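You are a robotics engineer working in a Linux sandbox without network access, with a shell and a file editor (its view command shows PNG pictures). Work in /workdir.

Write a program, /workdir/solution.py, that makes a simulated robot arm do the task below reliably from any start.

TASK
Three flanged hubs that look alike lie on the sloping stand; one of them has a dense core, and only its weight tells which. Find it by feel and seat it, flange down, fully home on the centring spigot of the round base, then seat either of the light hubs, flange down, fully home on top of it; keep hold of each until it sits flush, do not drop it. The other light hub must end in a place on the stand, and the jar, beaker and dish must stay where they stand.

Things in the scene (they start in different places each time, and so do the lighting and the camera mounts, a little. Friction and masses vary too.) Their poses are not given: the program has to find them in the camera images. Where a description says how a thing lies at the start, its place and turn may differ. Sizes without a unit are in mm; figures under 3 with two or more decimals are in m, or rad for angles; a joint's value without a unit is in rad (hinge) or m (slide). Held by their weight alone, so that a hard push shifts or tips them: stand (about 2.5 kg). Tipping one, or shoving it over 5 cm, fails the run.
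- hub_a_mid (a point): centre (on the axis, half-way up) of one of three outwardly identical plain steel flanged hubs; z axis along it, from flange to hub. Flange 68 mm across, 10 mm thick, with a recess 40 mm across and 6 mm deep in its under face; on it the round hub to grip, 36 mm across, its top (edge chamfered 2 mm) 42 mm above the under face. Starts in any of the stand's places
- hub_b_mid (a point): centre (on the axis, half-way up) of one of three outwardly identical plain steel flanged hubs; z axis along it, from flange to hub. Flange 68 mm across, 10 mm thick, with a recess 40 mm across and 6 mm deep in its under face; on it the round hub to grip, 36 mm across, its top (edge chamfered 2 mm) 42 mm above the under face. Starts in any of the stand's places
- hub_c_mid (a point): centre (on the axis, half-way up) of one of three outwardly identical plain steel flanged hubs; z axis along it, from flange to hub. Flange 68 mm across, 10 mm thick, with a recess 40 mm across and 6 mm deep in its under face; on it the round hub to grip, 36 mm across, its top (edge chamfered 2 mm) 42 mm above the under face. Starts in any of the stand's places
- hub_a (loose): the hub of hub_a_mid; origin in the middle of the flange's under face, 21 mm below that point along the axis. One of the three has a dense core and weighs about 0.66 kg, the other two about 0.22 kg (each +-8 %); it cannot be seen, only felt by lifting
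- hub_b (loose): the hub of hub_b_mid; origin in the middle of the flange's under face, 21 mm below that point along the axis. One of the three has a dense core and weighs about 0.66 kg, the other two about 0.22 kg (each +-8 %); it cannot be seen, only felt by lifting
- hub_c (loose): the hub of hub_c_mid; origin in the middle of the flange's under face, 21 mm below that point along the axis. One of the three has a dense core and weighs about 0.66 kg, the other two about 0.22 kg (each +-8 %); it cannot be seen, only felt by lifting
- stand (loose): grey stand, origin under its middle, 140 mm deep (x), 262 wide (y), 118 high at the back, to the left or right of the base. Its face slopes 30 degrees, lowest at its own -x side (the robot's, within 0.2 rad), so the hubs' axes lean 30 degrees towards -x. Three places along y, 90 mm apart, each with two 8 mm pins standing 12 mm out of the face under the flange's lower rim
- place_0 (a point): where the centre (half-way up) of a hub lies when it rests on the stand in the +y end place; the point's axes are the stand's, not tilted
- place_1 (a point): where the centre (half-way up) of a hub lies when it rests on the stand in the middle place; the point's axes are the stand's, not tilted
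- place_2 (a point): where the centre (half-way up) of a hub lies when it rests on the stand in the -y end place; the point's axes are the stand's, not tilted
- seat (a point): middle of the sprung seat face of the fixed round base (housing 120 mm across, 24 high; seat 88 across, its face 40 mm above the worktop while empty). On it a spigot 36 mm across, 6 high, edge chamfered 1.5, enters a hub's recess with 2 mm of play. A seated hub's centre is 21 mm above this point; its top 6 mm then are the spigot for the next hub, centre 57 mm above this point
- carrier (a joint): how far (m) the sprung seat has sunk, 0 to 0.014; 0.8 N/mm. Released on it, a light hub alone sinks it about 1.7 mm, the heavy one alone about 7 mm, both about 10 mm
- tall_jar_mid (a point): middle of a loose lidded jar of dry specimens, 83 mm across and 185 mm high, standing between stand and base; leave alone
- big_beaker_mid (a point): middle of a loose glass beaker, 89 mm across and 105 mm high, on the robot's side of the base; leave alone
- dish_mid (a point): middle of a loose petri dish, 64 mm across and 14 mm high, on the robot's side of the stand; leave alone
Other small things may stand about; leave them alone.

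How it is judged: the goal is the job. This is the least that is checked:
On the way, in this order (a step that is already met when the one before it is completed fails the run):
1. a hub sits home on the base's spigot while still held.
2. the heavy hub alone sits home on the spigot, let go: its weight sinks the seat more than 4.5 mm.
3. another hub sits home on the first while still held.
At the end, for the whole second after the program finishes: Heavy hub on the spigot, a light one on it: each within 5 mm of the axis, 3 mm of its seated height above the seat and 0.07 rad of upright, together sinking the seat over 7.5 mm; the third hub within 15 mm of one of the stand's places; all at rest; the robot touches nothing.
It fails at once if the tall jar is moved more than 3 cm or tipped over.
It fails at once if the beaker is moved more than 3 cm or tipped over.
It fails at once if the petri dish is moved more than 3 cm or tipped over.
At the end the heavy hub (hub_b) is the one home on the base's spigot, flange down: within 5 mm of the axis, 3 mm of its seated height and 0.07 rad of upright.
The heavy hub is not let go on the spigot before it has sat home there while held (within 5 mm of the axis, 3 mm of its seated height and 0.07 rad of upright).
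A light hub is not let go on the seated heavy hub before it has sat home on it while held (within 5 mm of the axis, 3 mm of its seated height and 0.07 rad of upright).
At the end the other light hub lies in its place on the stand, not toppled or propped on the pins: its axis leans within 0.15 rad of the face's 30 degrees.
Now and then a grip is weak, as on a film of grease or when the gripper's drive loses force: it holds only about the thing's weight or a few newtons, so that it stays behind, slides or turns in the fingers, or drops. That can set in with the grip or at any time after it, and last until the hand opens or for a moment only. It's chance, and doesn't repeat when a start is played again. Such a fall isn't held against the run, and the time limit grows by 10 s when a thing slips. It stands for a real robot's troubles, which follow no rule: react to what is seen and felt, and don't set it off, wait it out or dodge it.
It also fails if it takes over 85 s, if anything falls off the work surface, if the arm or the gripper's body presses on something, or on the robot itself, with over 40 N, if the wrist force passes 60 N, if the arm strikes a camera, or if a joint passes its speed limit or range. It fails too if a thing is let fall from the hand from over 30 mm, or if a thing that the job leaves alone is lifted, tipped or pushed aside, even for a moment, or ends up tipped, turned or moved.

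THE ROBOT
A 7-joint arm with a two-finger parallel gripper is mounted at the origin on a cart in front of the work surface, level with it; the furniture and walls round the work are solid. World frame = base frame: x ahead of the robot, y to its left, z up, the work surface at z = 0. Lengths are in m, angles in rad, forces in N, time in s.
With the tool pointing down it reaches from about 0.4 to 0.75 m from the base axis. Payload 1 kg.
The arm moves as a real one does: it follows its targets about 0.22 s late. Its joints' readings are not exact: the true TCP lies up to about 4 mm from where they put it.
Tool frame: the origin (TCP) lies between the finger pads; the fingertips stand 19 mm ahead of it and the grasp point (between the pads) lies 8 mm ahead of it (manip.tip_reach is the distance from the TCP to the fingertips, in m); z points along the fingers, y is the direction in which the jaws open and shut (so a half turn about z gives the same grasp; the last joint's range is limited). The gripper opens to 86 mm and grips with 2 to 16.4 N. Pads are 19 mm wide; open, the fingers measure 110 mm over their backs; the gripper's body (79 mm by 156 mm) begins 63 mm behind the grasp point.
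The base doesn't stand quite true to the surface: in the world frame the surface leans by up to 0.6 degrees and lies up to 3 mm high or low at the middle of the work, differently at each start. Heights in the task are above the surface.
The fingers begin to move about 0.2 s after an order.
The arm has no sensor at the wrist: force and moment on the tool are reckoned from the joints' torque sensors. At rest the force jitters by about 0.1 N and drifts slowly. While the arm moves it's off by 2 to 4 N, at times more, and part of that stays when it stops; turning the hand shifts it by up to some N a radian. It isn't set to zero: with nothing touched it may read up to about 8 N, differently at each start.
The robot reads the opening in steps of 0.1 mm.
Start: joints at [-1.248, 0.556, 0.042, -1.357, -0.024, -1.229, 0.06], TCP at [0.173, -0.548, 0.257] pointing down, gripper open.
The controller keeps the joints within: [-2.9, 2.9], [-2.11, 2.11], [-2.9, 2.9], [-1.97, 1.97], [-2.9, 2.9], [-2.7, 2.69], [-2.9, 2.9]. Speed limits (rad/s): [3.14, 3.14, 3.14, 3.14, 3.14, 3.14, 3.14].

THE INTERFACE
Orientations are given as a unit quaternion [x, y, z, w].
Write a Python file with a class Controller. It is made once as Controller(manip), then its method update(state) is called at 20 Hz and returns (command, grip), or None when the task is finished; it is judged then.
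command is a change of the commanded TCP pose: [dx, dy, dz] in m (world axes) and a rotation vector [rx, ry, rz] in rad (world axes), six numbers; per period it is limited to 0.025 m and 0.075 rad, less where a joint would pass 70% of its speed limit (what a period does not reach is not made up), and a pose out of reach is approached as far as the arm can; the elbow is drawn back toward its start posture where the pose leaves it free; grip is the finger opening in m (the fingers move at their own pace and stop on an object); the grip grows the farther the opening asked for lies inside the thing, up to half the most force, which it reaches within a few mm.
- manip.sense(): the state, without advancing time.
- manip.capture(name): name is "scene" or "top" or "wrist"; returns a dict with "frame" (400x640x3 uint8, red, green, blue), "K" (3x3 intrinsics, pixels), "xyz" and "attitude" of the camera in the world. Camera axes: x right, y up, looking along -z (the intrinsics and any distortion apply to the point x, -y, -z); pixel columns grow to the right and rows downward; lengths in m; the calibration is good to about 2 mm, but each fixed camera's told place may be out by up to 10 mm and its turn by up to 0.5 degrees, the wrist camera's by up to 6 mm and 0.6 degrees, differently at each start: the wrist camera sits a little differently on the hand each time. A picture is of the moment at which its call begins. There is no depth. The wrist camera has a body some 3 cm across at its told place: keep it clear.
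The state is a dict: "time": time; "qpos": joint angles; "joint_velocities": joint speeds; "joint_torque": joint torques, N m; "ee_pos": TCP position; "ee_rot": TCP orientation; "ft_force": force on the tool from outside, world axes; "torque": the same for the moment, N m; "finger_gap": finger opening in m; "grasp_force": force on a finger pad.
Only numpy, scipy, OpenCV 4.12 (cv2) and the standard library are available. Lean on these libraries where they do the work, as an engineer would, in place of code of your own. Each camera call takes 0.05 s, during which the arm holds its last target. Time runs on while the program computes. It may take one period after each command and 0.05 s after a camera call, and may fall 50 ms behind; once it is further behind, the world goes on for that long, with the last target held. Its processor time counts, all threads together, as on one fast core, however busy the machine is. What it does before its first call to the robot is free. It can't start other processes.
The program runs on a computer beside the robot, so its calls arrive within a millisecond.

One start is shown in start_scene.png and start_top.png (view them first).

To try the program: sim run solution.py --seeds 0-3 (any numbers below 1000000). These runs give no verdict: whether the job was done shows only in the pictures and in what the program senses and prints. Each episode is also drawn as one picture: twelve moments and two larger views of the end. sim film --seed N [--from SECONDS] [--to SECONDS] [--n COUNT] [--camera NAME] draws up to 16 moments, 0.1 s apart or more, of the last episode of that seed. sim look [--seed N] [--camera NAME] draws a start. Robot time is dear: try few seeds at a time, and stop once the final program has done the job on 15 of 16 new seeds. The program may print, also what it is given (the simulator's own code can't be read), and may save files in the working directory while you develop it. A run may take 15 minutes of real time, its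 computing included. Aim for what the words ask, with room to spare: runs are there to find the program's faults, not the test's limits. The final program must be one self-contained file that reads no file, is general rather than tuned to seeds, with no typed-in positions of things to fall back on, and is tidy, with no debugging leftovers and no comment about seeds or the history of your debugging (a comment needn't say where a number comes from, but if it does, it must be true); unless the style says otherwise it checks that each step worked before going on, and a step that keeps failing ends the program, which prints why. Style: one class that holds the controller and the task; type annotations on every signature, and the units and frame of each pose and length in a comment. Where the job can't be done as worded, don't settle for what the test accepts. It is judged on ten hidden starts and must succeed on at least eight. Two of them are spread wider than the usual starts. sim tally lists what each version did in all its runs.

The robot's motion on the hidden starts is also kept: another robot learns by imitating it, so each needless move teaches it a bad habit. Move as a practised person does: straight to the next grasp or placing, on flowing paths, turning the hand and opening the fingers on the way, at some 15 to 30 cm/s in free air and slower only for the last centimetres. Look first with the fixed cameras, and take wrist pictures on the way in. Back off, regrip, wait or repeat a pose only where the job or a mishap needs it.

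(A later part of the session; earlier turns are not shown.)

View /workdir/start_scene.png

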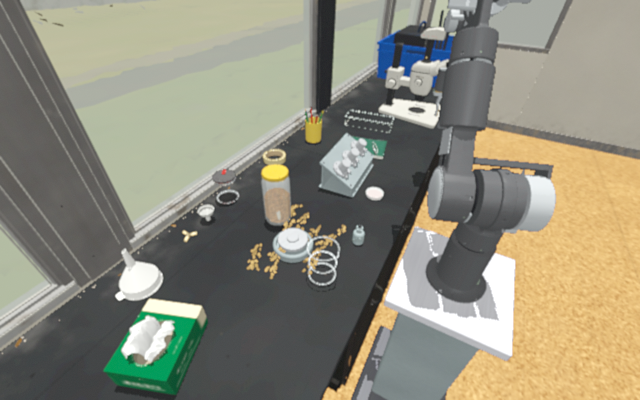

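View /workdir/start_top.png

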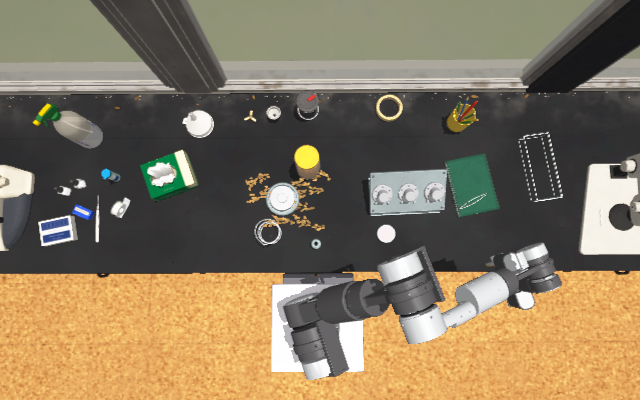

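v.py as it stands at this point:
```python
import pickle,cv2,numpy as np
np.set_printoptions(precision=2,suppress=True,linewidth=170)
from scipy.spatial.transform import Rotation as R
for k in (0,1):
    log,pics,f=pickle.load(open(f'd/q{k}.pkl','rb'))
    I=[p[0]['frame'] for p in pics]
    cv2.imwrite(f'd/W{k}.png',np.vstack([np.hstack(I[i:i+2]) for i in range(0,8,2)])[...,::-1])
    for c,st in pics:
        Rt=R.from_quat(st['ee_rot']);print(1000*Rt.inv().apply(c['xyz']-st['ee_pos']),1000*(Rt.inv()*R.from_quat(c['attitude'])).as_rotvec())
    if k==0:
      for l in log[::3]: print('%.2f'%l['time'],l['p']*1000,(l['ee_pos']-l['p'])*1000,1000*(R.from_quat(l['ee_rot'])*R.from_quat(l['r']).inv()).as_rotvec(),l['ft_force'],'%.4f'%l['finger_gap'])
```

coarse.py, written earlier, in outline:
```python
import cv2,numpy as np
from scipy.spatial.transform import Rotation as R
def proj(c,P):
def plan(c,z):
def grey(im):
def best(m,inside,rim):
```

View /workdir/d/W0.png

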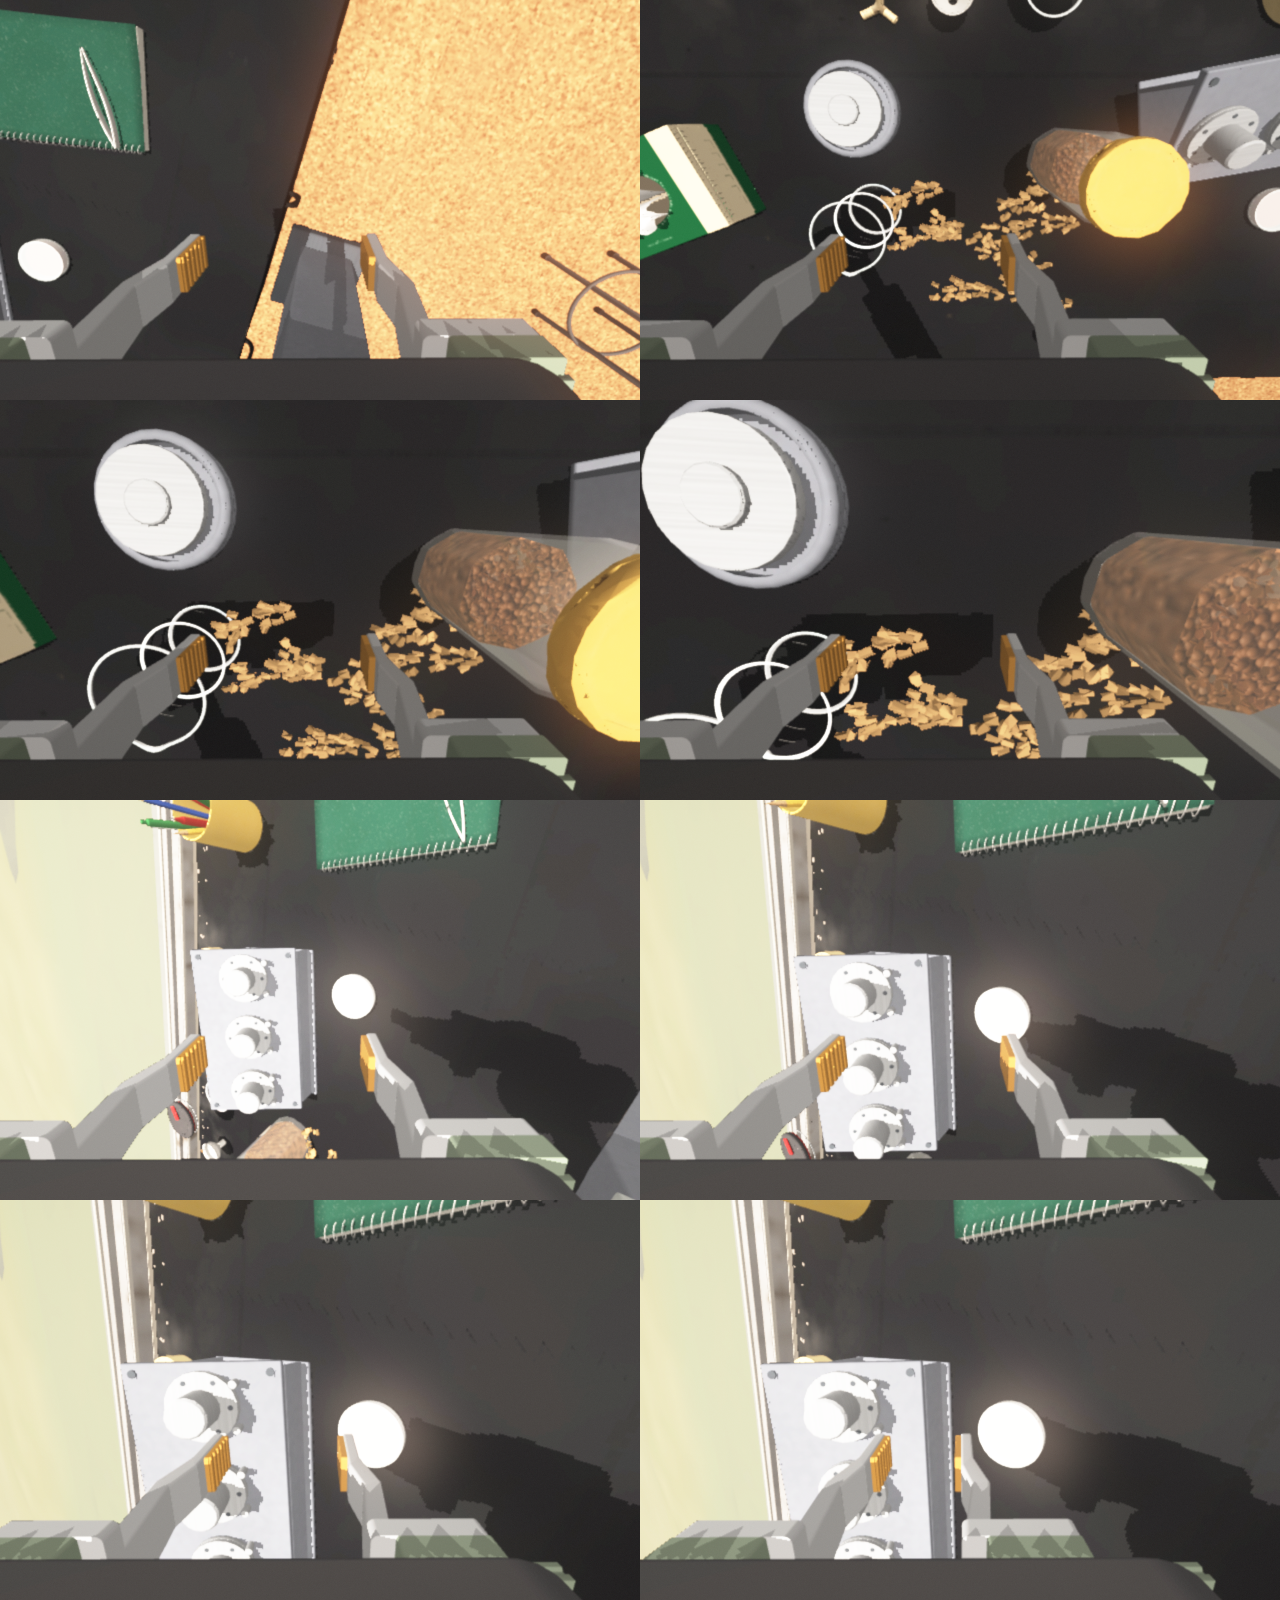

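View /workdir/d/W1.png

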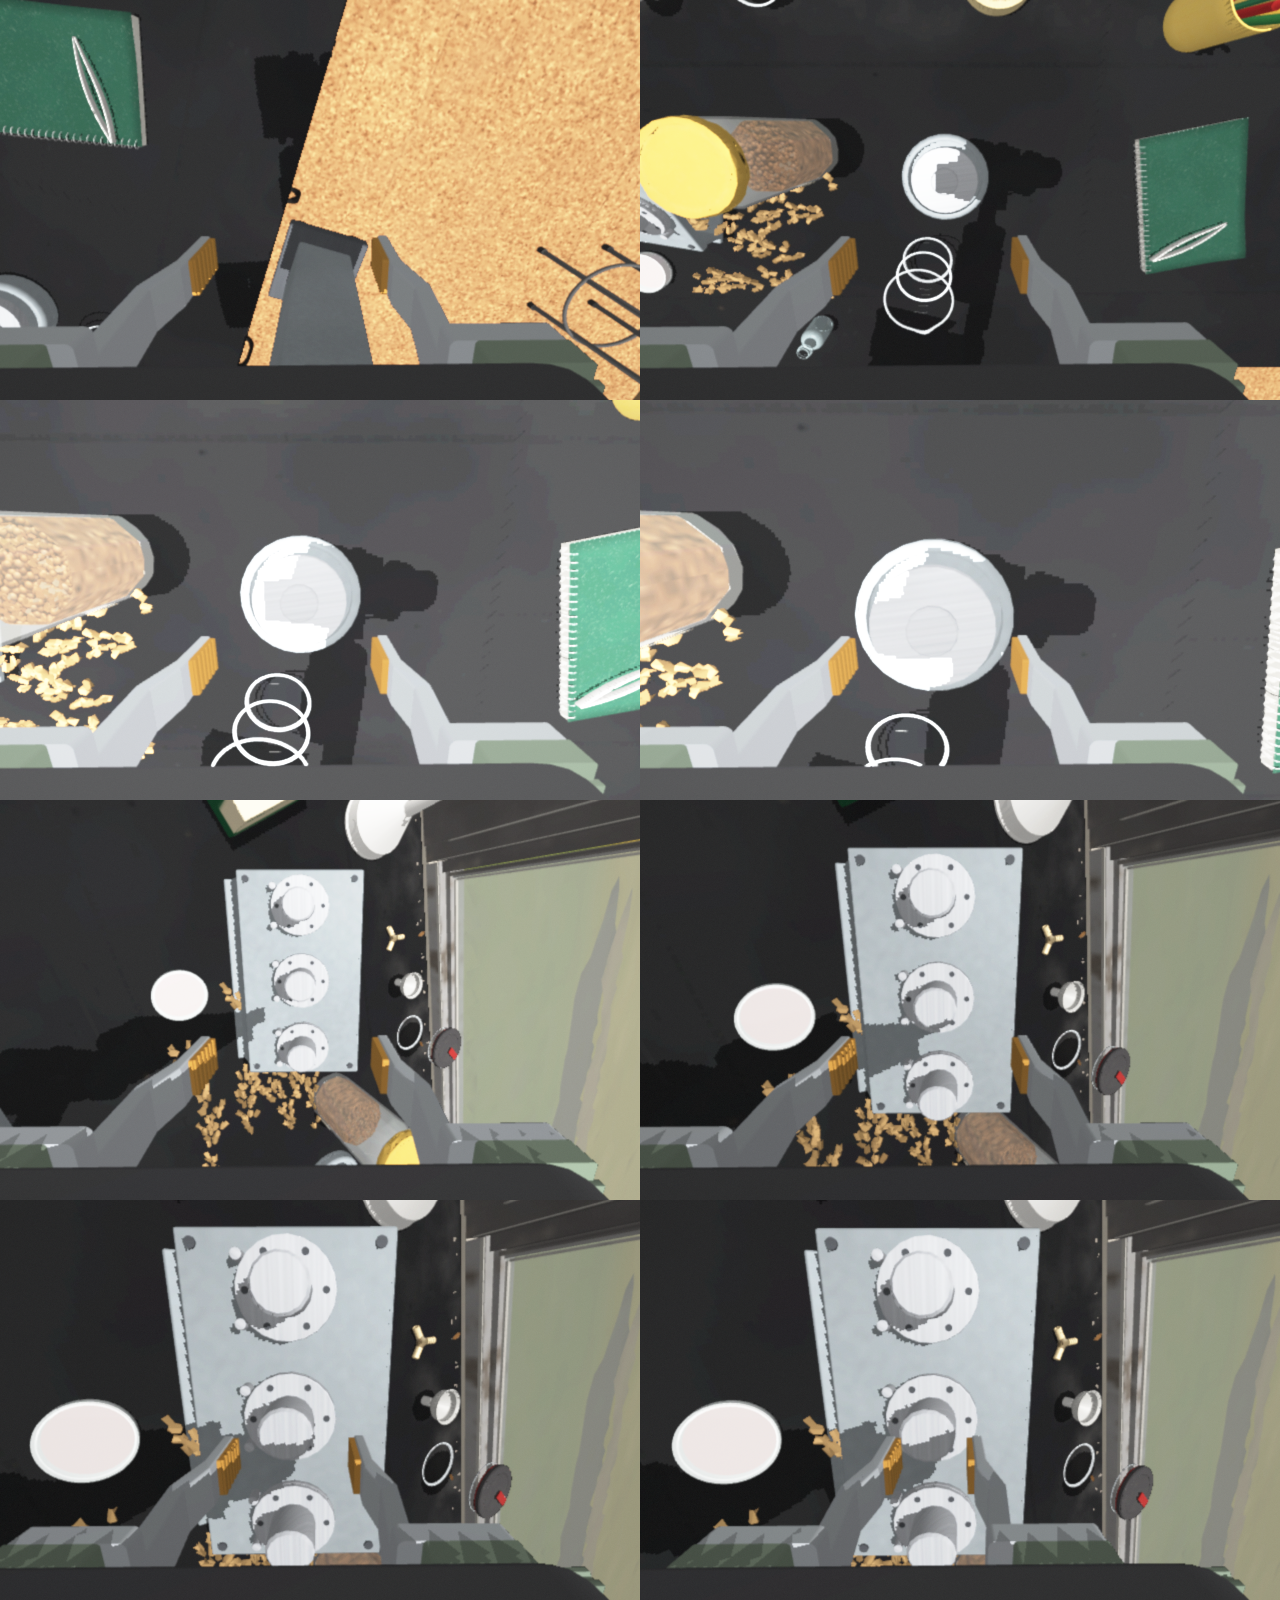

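```bash
cd /workdir; cat > v.py <<'E'
import pickle,cv2,numpy as np
np.set_printoptions(precision=2,suppress=True,linewidth=170)
l0,p0,f=pickle.load(open(f'd/q0.pkl','rb'));l1,p1,f=pickle.load(open(f'd/q1.pkl','rb'))
z=lambda im,x,y,w,h,s:cv2.resize(im[0]['frame'][y:y+h,x:x+w],None,fx=s,fy=s,interpolation=cv2.INTER_CUBIC)
cv2.imwrite('d/W.png',np.vstack([np.hstack([z(p0[3],0,0,220,200,4),z(p1[3],180,120,220,200,4)]),np.hstack([z(p1[6],170,10,220,200,4),z(p1[6],180,190,220,200,4)])])[...,::-1])
for l in l1[:24:2]+l1[60:90:3]: print('%.2f'%l['time'],l['p']*1000,(l['ee_pos']-l['p'])*1000)
E
python3 v.py
```

View /workdir/d/W.png

View /workdir/pics/film_14_0.png

```text
0.00 [ 173.18 -543.96  247.83] [0. 0. 0.]
0.32 [ 173.18 -543.96  247.83] [-0.12 -0.62  1.15]
0.42 [ 173.18 -543.96  247.83] [-0.01 -0.44  0.84]
0.52 [ 173.18 -543.96  247.83] [-0.11 -0.47  0.86]
0.62 [ 173.18 -543.96  247.83] [-0.01 -0.56  1.05]
0.72 [ 173.18 -543.96  247.83] [-0.1  -0.4   0.73]
0.82 [ 173.18 -543.96  247.83] [-0.03 -0.6   1.12]
0.92 [ 173.18 -543.96  247.83] [-0.08 -0.39  0.71]
1.02 [ 173.18 -543.96  247.83] [-0.05 -0.58  1.09]
1.12 [ 173.18 -543.96  247.83] [-0.06 -0.42  0.77]
1.22 [ 173.21 -543.94  247.83] [-0.09 -0.57  1.02]
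1.32 [ 173.91 -543.29  247.87] [-0.77 -1.12  0.79]
3.22 [ 523.97 -218.86  269.03] [-38.6  -37.21  10.51]
3.37 [ 534.75 -208.87  269.68] [-26.43 -25.32  11.13]
3.52 [ 539.28 -204.67  269.96] [-14.35 -15.97  10.19]
3.67 [ 540. -204.  270.] [-5.2  -8.2   9.55]
3.82 [ 540. -204.  270.] [-0.37 -3.69  9.61]
3.97 [ 540. -204.  270.] [-0.55 -5.31  9.69]
4.12 [ 540. -204.  270.] [-0.1  -4.5   9.69]
4.27 [ 540. -204.  270.] [-0.12 -4.53  9.66]
4.47 [ 540.   -204.    267.07] [-0.04 -4.35 12.56]
4.62 [ 540.   -204.    252.06] [-0.62 -4.24 26.71]
```

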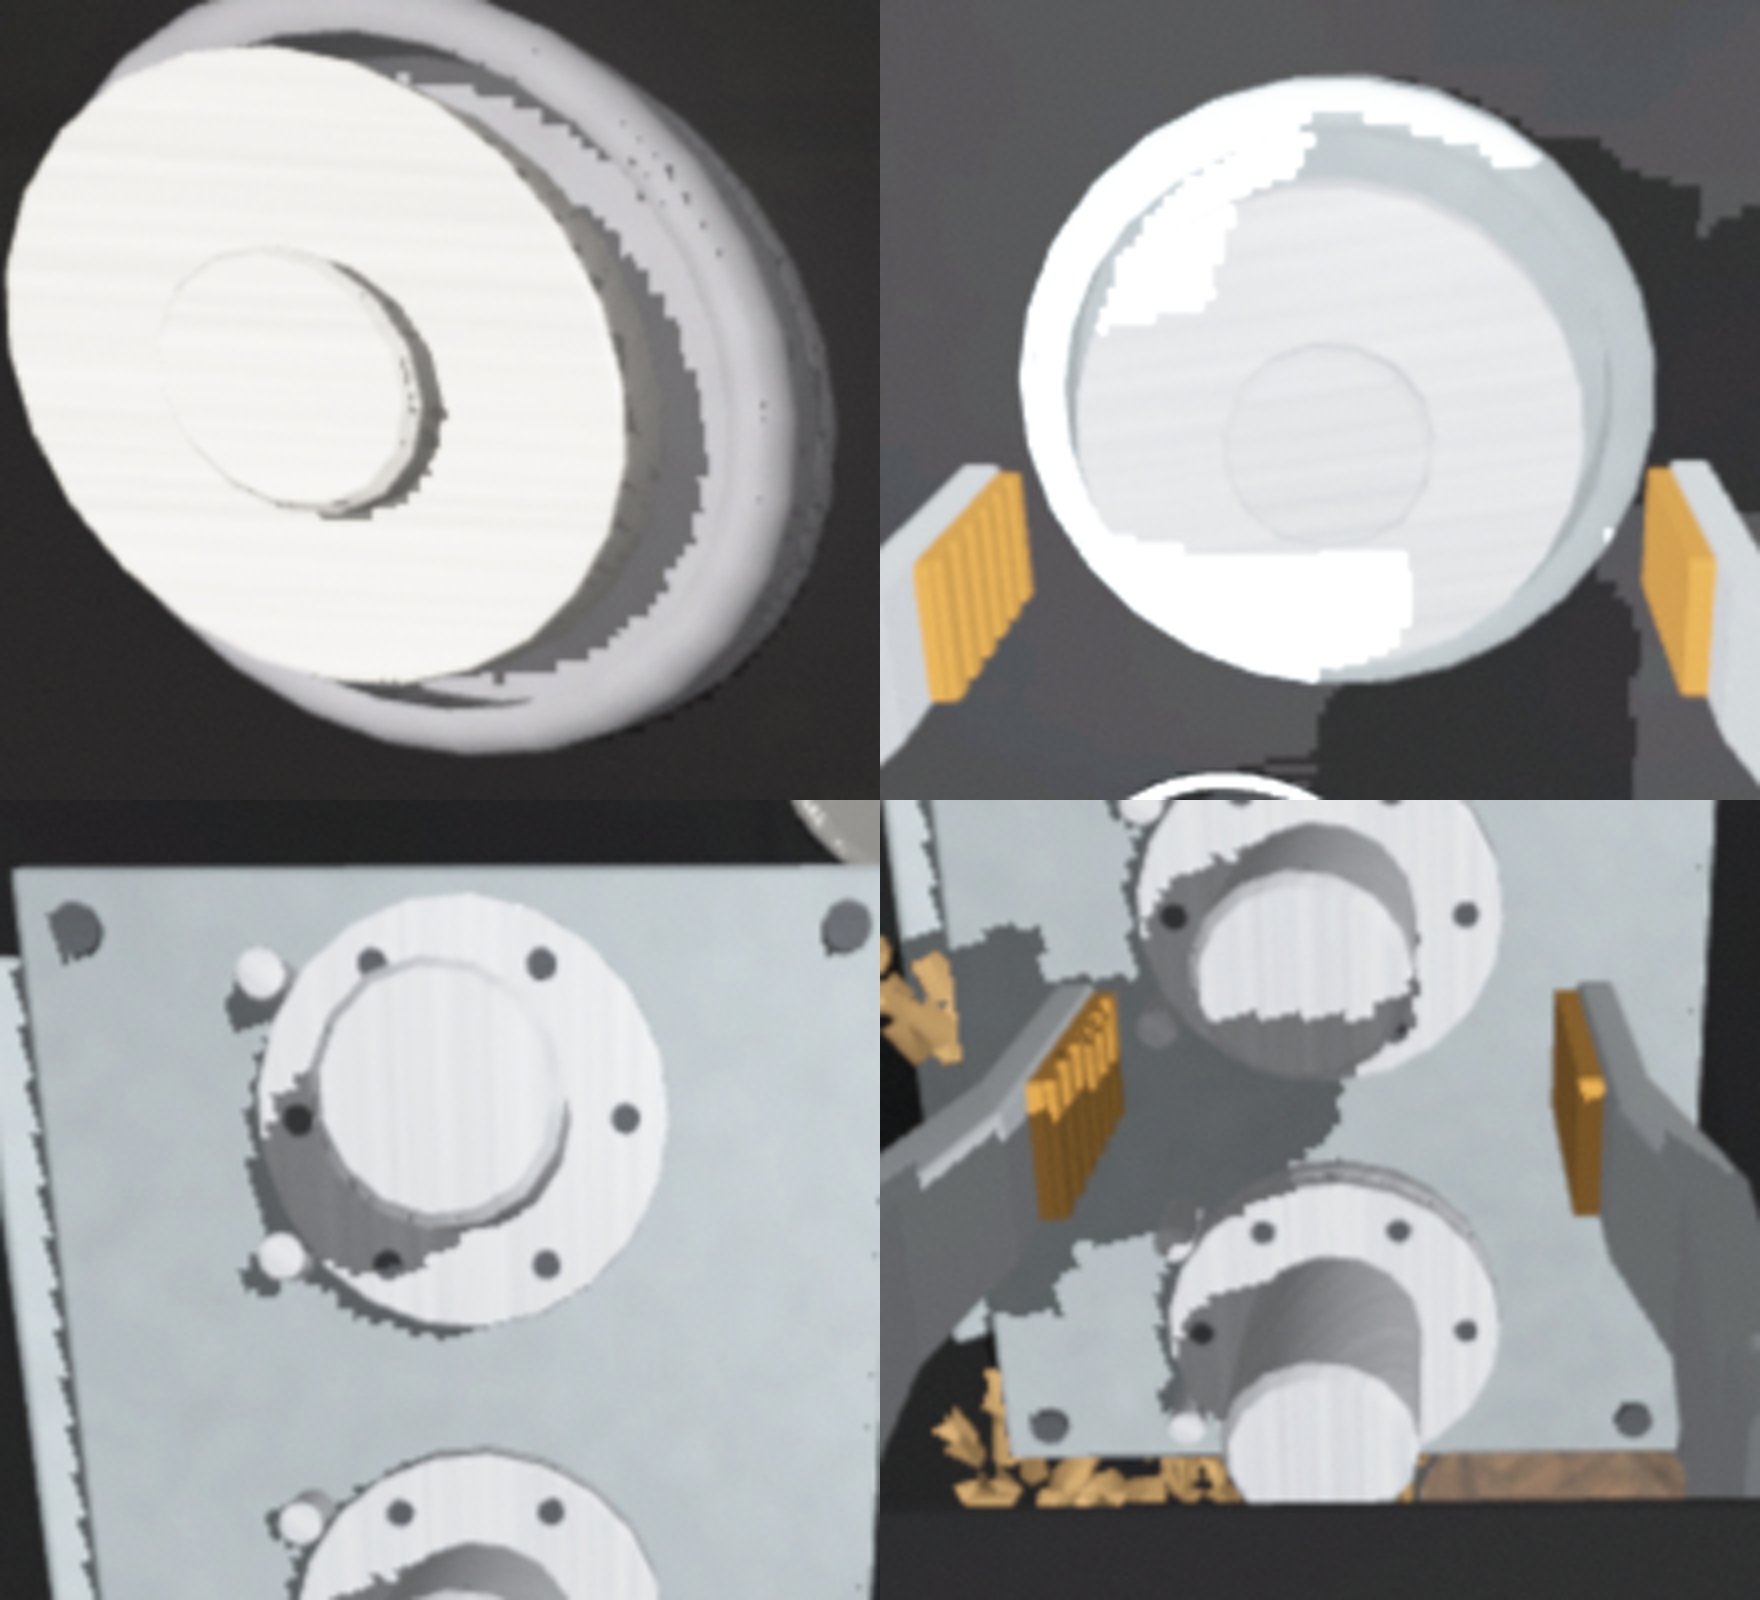

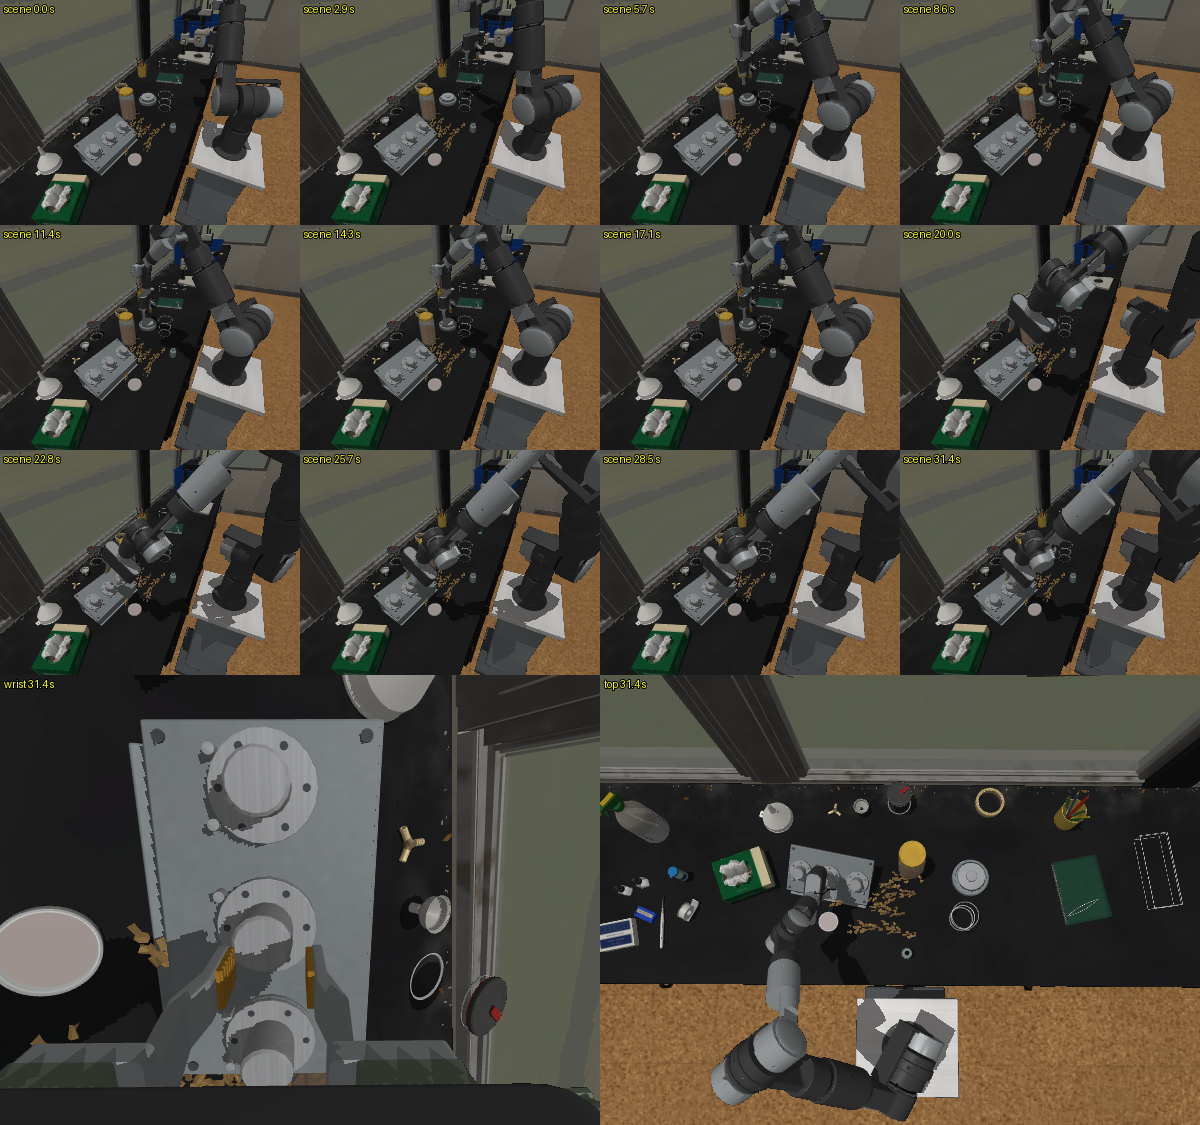

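```bash
cd /workdir; cat > idn.py <<'E'
import pickle,numpy as np
from scipy.optimize import least_squares
from scipy.spatial.transform import Rotation as R
np.set_printoptions(precision=3,suppress=True,linewidth=170)
l0,p0,f=pickle.load(open(f'd/q0.pkl','rb'));l1,p1,f=pickle.load(open(f'd/q1.pkl','rb'))
t=np.array([l['time'] for l in l1]);P=np.array([l['p'] for l in l1]);E=np.array([l['ee_pos'] for l in l1])
def res(x):
    tt=np.arange(0,t[-1],.005);idx=np.clip(np.searchsorted(t,tt-x[0],side='right')-1,0,None)
    u=np.stack([np.interp(tt-x[0],t,P[:,i]) for i in range(3)],1)
    from scipy.signal import lfilter
    a=np.exp(-.005/x[1]);y=lfilter([1-a],[1,-a],u-u[0],axis=0)+u[0]
    return (np.stack([np.interp(t,tt,y[:,i]) for i in range(3)],1)+x[2:5]-E)[40:]*1000
r=least_squares(lambda x:res(x).ravel(),[.12,.1,0,0,0]);print(r.x,res(r.x).std(0),abs(res(r.x)).max(0))
for l in (l0,l1):
  for s in l[::40]: print('%.1f'%s['time'],s['qpos'],s['ee_pos'])
L=l0+l1;Q=np.array([s['qpos'] for s in L])[::5];X=np.array([s['ee_pos'] for s in L])[::5];O=R.from_quat([s['ee_rot'] for s in L][::5])
for sg in [(1,-1,-1),(1,-1,1)]:
  for s5 in (1,-1):
    def fk(x):
        r=R.identity(len(Q));p=np.zeros((len(Q),3))+[0,0,x[0]]
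        for i,(ax,d) in enumerate([('z',0),('y',x[1]),('z',0),('y',x[2]),('z',0),('y',x[3]),('z',0)]):
            s={1:sg[0],3:sg[1],5:sg[2],4:s5}.get(i,1)
            r=r*R.from_euler(ax,s*Q[:,i]);p=p+r.apply([0,0,d])
        return p,r
    r=least_squares(lambda x:(fk(x)[0]-X).ravel(),[.3,.4,.4,.3]);print(sg,s5,r.x,r.fun.std(),(fk(r.x)[1].inv()*O).as_rotvec()[[0,100,200]])
E
python3 idn.py
```

```bash
cd /workdir; cat > geo.py <<'E'
import pickle,cv2,numpy as np
from coarse import *
l1,p1,f=pickle.load(open(f'd/q1.pkl','rb'))
st=f[0];T=R.from_euler('z',st[2])*R.from_euler('y',-np.pi/6);c=np.r_[st[1],0.078]
out=[]
for h in (0,):
  for k in (4,5,6):
    u,v=np.meshgrid(np.arange(-.11,.11,.0004),np.arange(.16,-.16,-.0004))
    P=T.apply(np.stack([u,v,0*u+h],-1).reshape(-1,3))+c
    im=cv2.remap(p1[k][0]['frame'],proj(p1[k][0],P).reshape(*u.shape,2).astype('f4'),None,cv2.INTER_CUBIC)
    out.append(im)
cv2.imwrite('d/W.png',np.hstack(out)[...,::-1])
E
python3 geo.py
```

View /workdir/d/W.png

```text
[ 0.166  0.091  0.    -0.004  0.01 ] [0.927 0.979 1.324] [3.157 3.892 6.395]
0.0 [-1.249  0.556  0.043 -1.357 -0.022 -1.229  0.06 ] [ 0.174 -0.548  0.257]
2.2 [-0.968  0.334  0.049 -1.696 -0.021 -1.106  0.113] [ 0.261 -0.392  0.263]
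4.2 [ 0.104  0.515  0.366 -1.393 -0.189 -1.268  0.483] [0.561 0.166 0.269]
6.3 [ 0.229  0.65   0.165 -1.498 -0.121 -1.004  0.426] [0.561 0.166 0.156]
8.3 [ 0.281  0.754  0.081 -1.528 -0.076 -0.863  0.39 ] [0.561 0.166 0.089]
10.3 [ 0.302  0.762  0.048 -1.517 -0.046 -0.864  0.367] [0.561 0.166 0.089]
12.3 [ 0.309  0.77   0.033 -1.503 -0.034 -0.869  0.355] [0.564 0.166 0.088]
14.3 [ 0.318  0.768  0.024 -1.511 -0.025 -0.864  0.352] [0.56  0.167 0.088]
16.3 [ 0.321  0.769  0.021 -1.506 -0.022 -0.866  0.349] [0.561 0.168 0.089]
18.3 [ 0.288  0.55   0.039 -1.331 -0.014 -1.246  0.354] [0.559 0.157 0.269]
20.3 [-0.768  0.425 -0.156 -1.59   0.646 -0.963  0.175] [ 0.436 -0.354  0.276]
22.4 [-0.822  0.527  0.028 -1.659  0.623 -0.744  0.19 ] [ 0.48  -0.348  0.196]
24.5 [-0.846  0.591  0.119 -1.676  0.596 -0.634  0.211] [ 0.503 -0.345  0.155]
26.5 [-0.863  0.596  0.156 -1.684  0.573 -0.611  0.23 ] [ 0.508 -0.344  0.15 ]
28.5 [-0.881  0.573  0.168 -1.692  0.556 -0.628  0.243] [ 0.501 -0.345  0.16 ]
0.0 [-1.248  0.567  0.044 -1.366 -0.021 -1.229  0.06 ] [ 0.173 -0.544  0.248]
2.2 [-1.112  0.471  0.082 -1.483 -0.038 -1.185 -0.004] [ 0.245 -0.483  0.262]
4.2 [-0.497  0.494  0.269 -1.389 -0.131 -1.256 -0.221] [ 0.54  -0.209  0.28 ]
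6.3 [-0.404  0.622  0.12  -1.516 -0.079 -0.989 -0.264] [ 0.539 -0.208  0.167]
8.4 [-0.364  0.722  0.057 -1.556 -0.044 -0.844 -0.292] [ 0.54  -0.208  0.101]
10.4 [-0.349  0.728  0.032 -1.548 -0.023 -0.845 -0.309] [ 0.54  -0.208  0.1  ]
12.4 [-0.341  0.736  0.022 -1.536 -0.014 -0.849 -0.315] [ 0.543 -0.208  0.1  ]
14.4 [-0.335  0.733  0.014 -1.545 -0.007 -0.844 -0.32 ] [ 0.54  -0.207  0.1  ]
16.4 [-0.334  0.731  0.012 -1.544 -0.005 -0.844 -0.322] [ 0.54  -0.207  0.101]
18.4 [-0.334  0.514  0.037 -1.359 -0.023 -1.233 -0.322] [ 0.537 -0.199  0.281]
20.4 [ 0.96   0.259 -0.145 -1.946 -0.615 -0.73  -0.124] [0.423 0.265 0.287]
22.5 [ 1.022  0.492 -0.362 -1.942 -0.551 -0.455 -0.182] [0.466 0.256 0.207]
24.5 [ 1.035  0.636 -0.454 -1.907 -0.42  -0.326 -0.292] [0.49  0.253 0.165]
26.5 [ 1.054  0.668 -0.496 -1.886 -0.313 -0.308 -0.385] [0.495 0.252 0.161]
28.5 [ 1.091  0.657 -0.53  -1.875 -0.248 -0.334 -0.44 ] [0.489 0.253 0.173]
(1, -1, -1) 1 [0.276 0.448 0.357 0.276] 0.017870099256348974 [[ 0.    -0.    -3.142]
 [ 0.     0.     3.142]
 [ 0.     0.     3.142]]
(1, -1, -1) -1 [ 0.11   0.369  0.451 -0.022] 0.04712917832371357 [[-0.004 -0.064  3.126]
 [-0.18  -0.791 -2.077]
 [ 0.128 -0.932  2.06 ]]
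(1, -1, 1) 1 [ 0.166  0.411  0.54  -0.108] 0.040605524962684325 [[-2.955  0.178 -1.052]
 [-1.824  0.415 -2.524]
 [ 2.063  0.283  2.352]]
(1, -1, 1) -1 [0.104 0.365 0.409 0.038] 0.046551264848379514 [[ 2.914 -0.176  1.037]
 [-1.15   0.262 -1.591]
 [ 1.271  0.174  1.449]]
```

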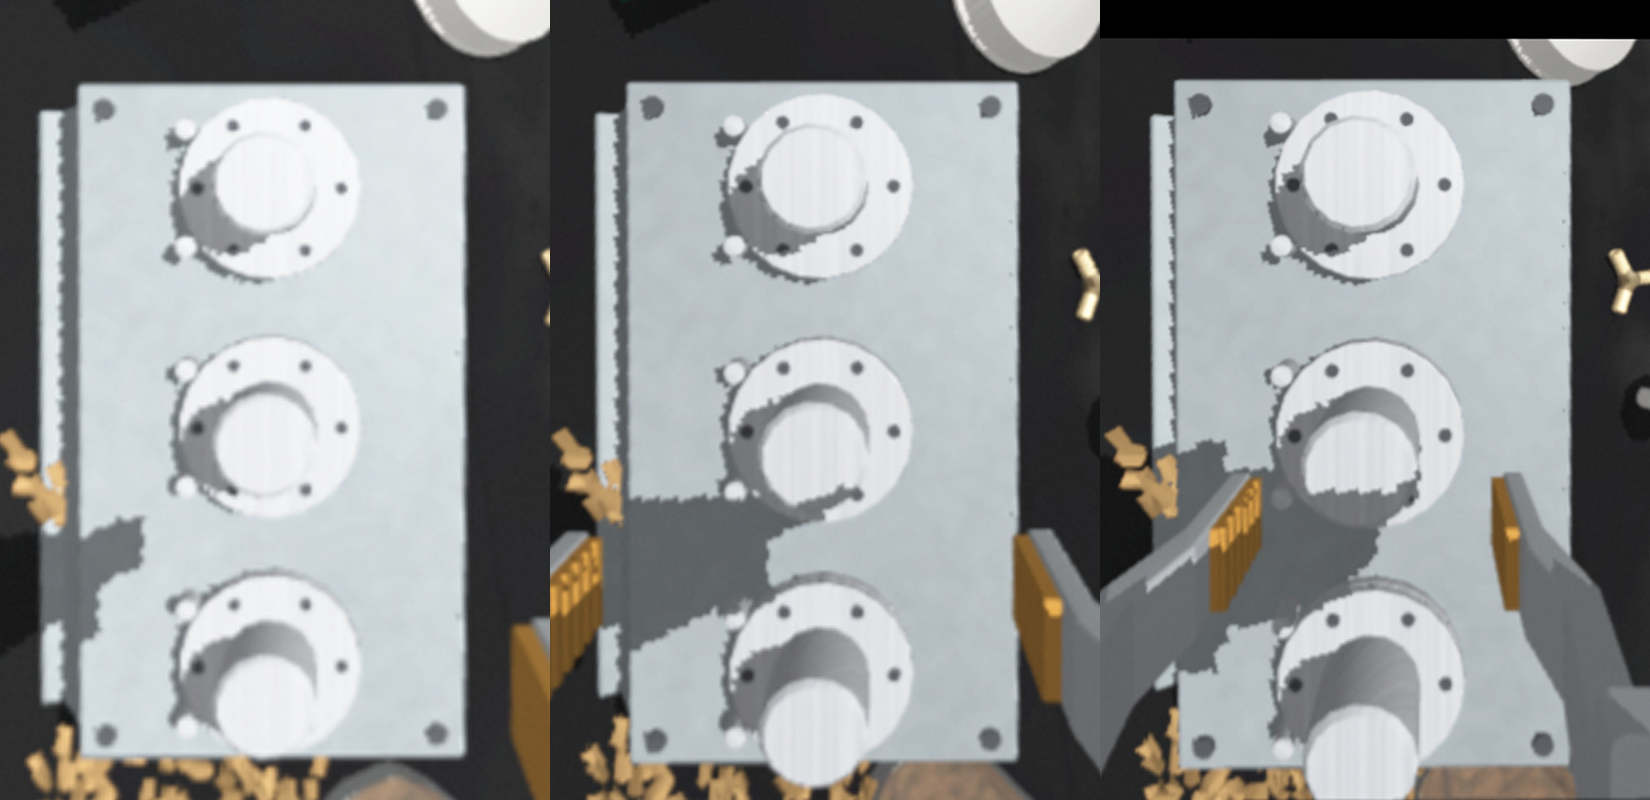

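```bash
cd /workdir; cat > kin.py <<'E'
import pickle,numpy as np
from scipy.optimize import least_squares
from scipy.spatial.transform import Rotation as R
np.set_printoptions(precision=4,suppress=True,linewidth=170)
l0,p0,f=pickle.load(open(f'd/q0.pkl','rb'));l1,p1,f=pickle.load(open(f'd/q1.pkl','rb'))
L=l0+l1;Q=np.array([s['qpos'] for s in L])[::3];X=np.array([s['ee_pos'] for s in L])[::3]
def fk(x,Q):
    r=R.identity(len(Q));p=np.zeros((len(Q),3))+[0,0,x[0]]
    D=[(0,0,0),(0,0,0),(x[4],0,x[1]),(x[5],0,0),(0,x[6],x[2]),(0,0,0),(x[7],x[8],x[3])]
    for i,ax in enumerate('zyzyzyz'):
        r=r*R.from_euler(ax,{3:-1,5:-1}.get(i,1)*Q[:,i]);p=p+r.apply(D[i])
    return p,r
r=least_squares(lambda x:(fk(x,Q)[0]-X).ravel(),[.3,.4,.4,.3,0,0,0,0,0]);print(r.x,r.fun.std())
E
python3 kin.py
```

```text
[ 0.3042  0.5099  0.3524  0.2872  0.0149  0.0787 -0.0333 -0.0012  0.0072] 0.008342299393577121
```

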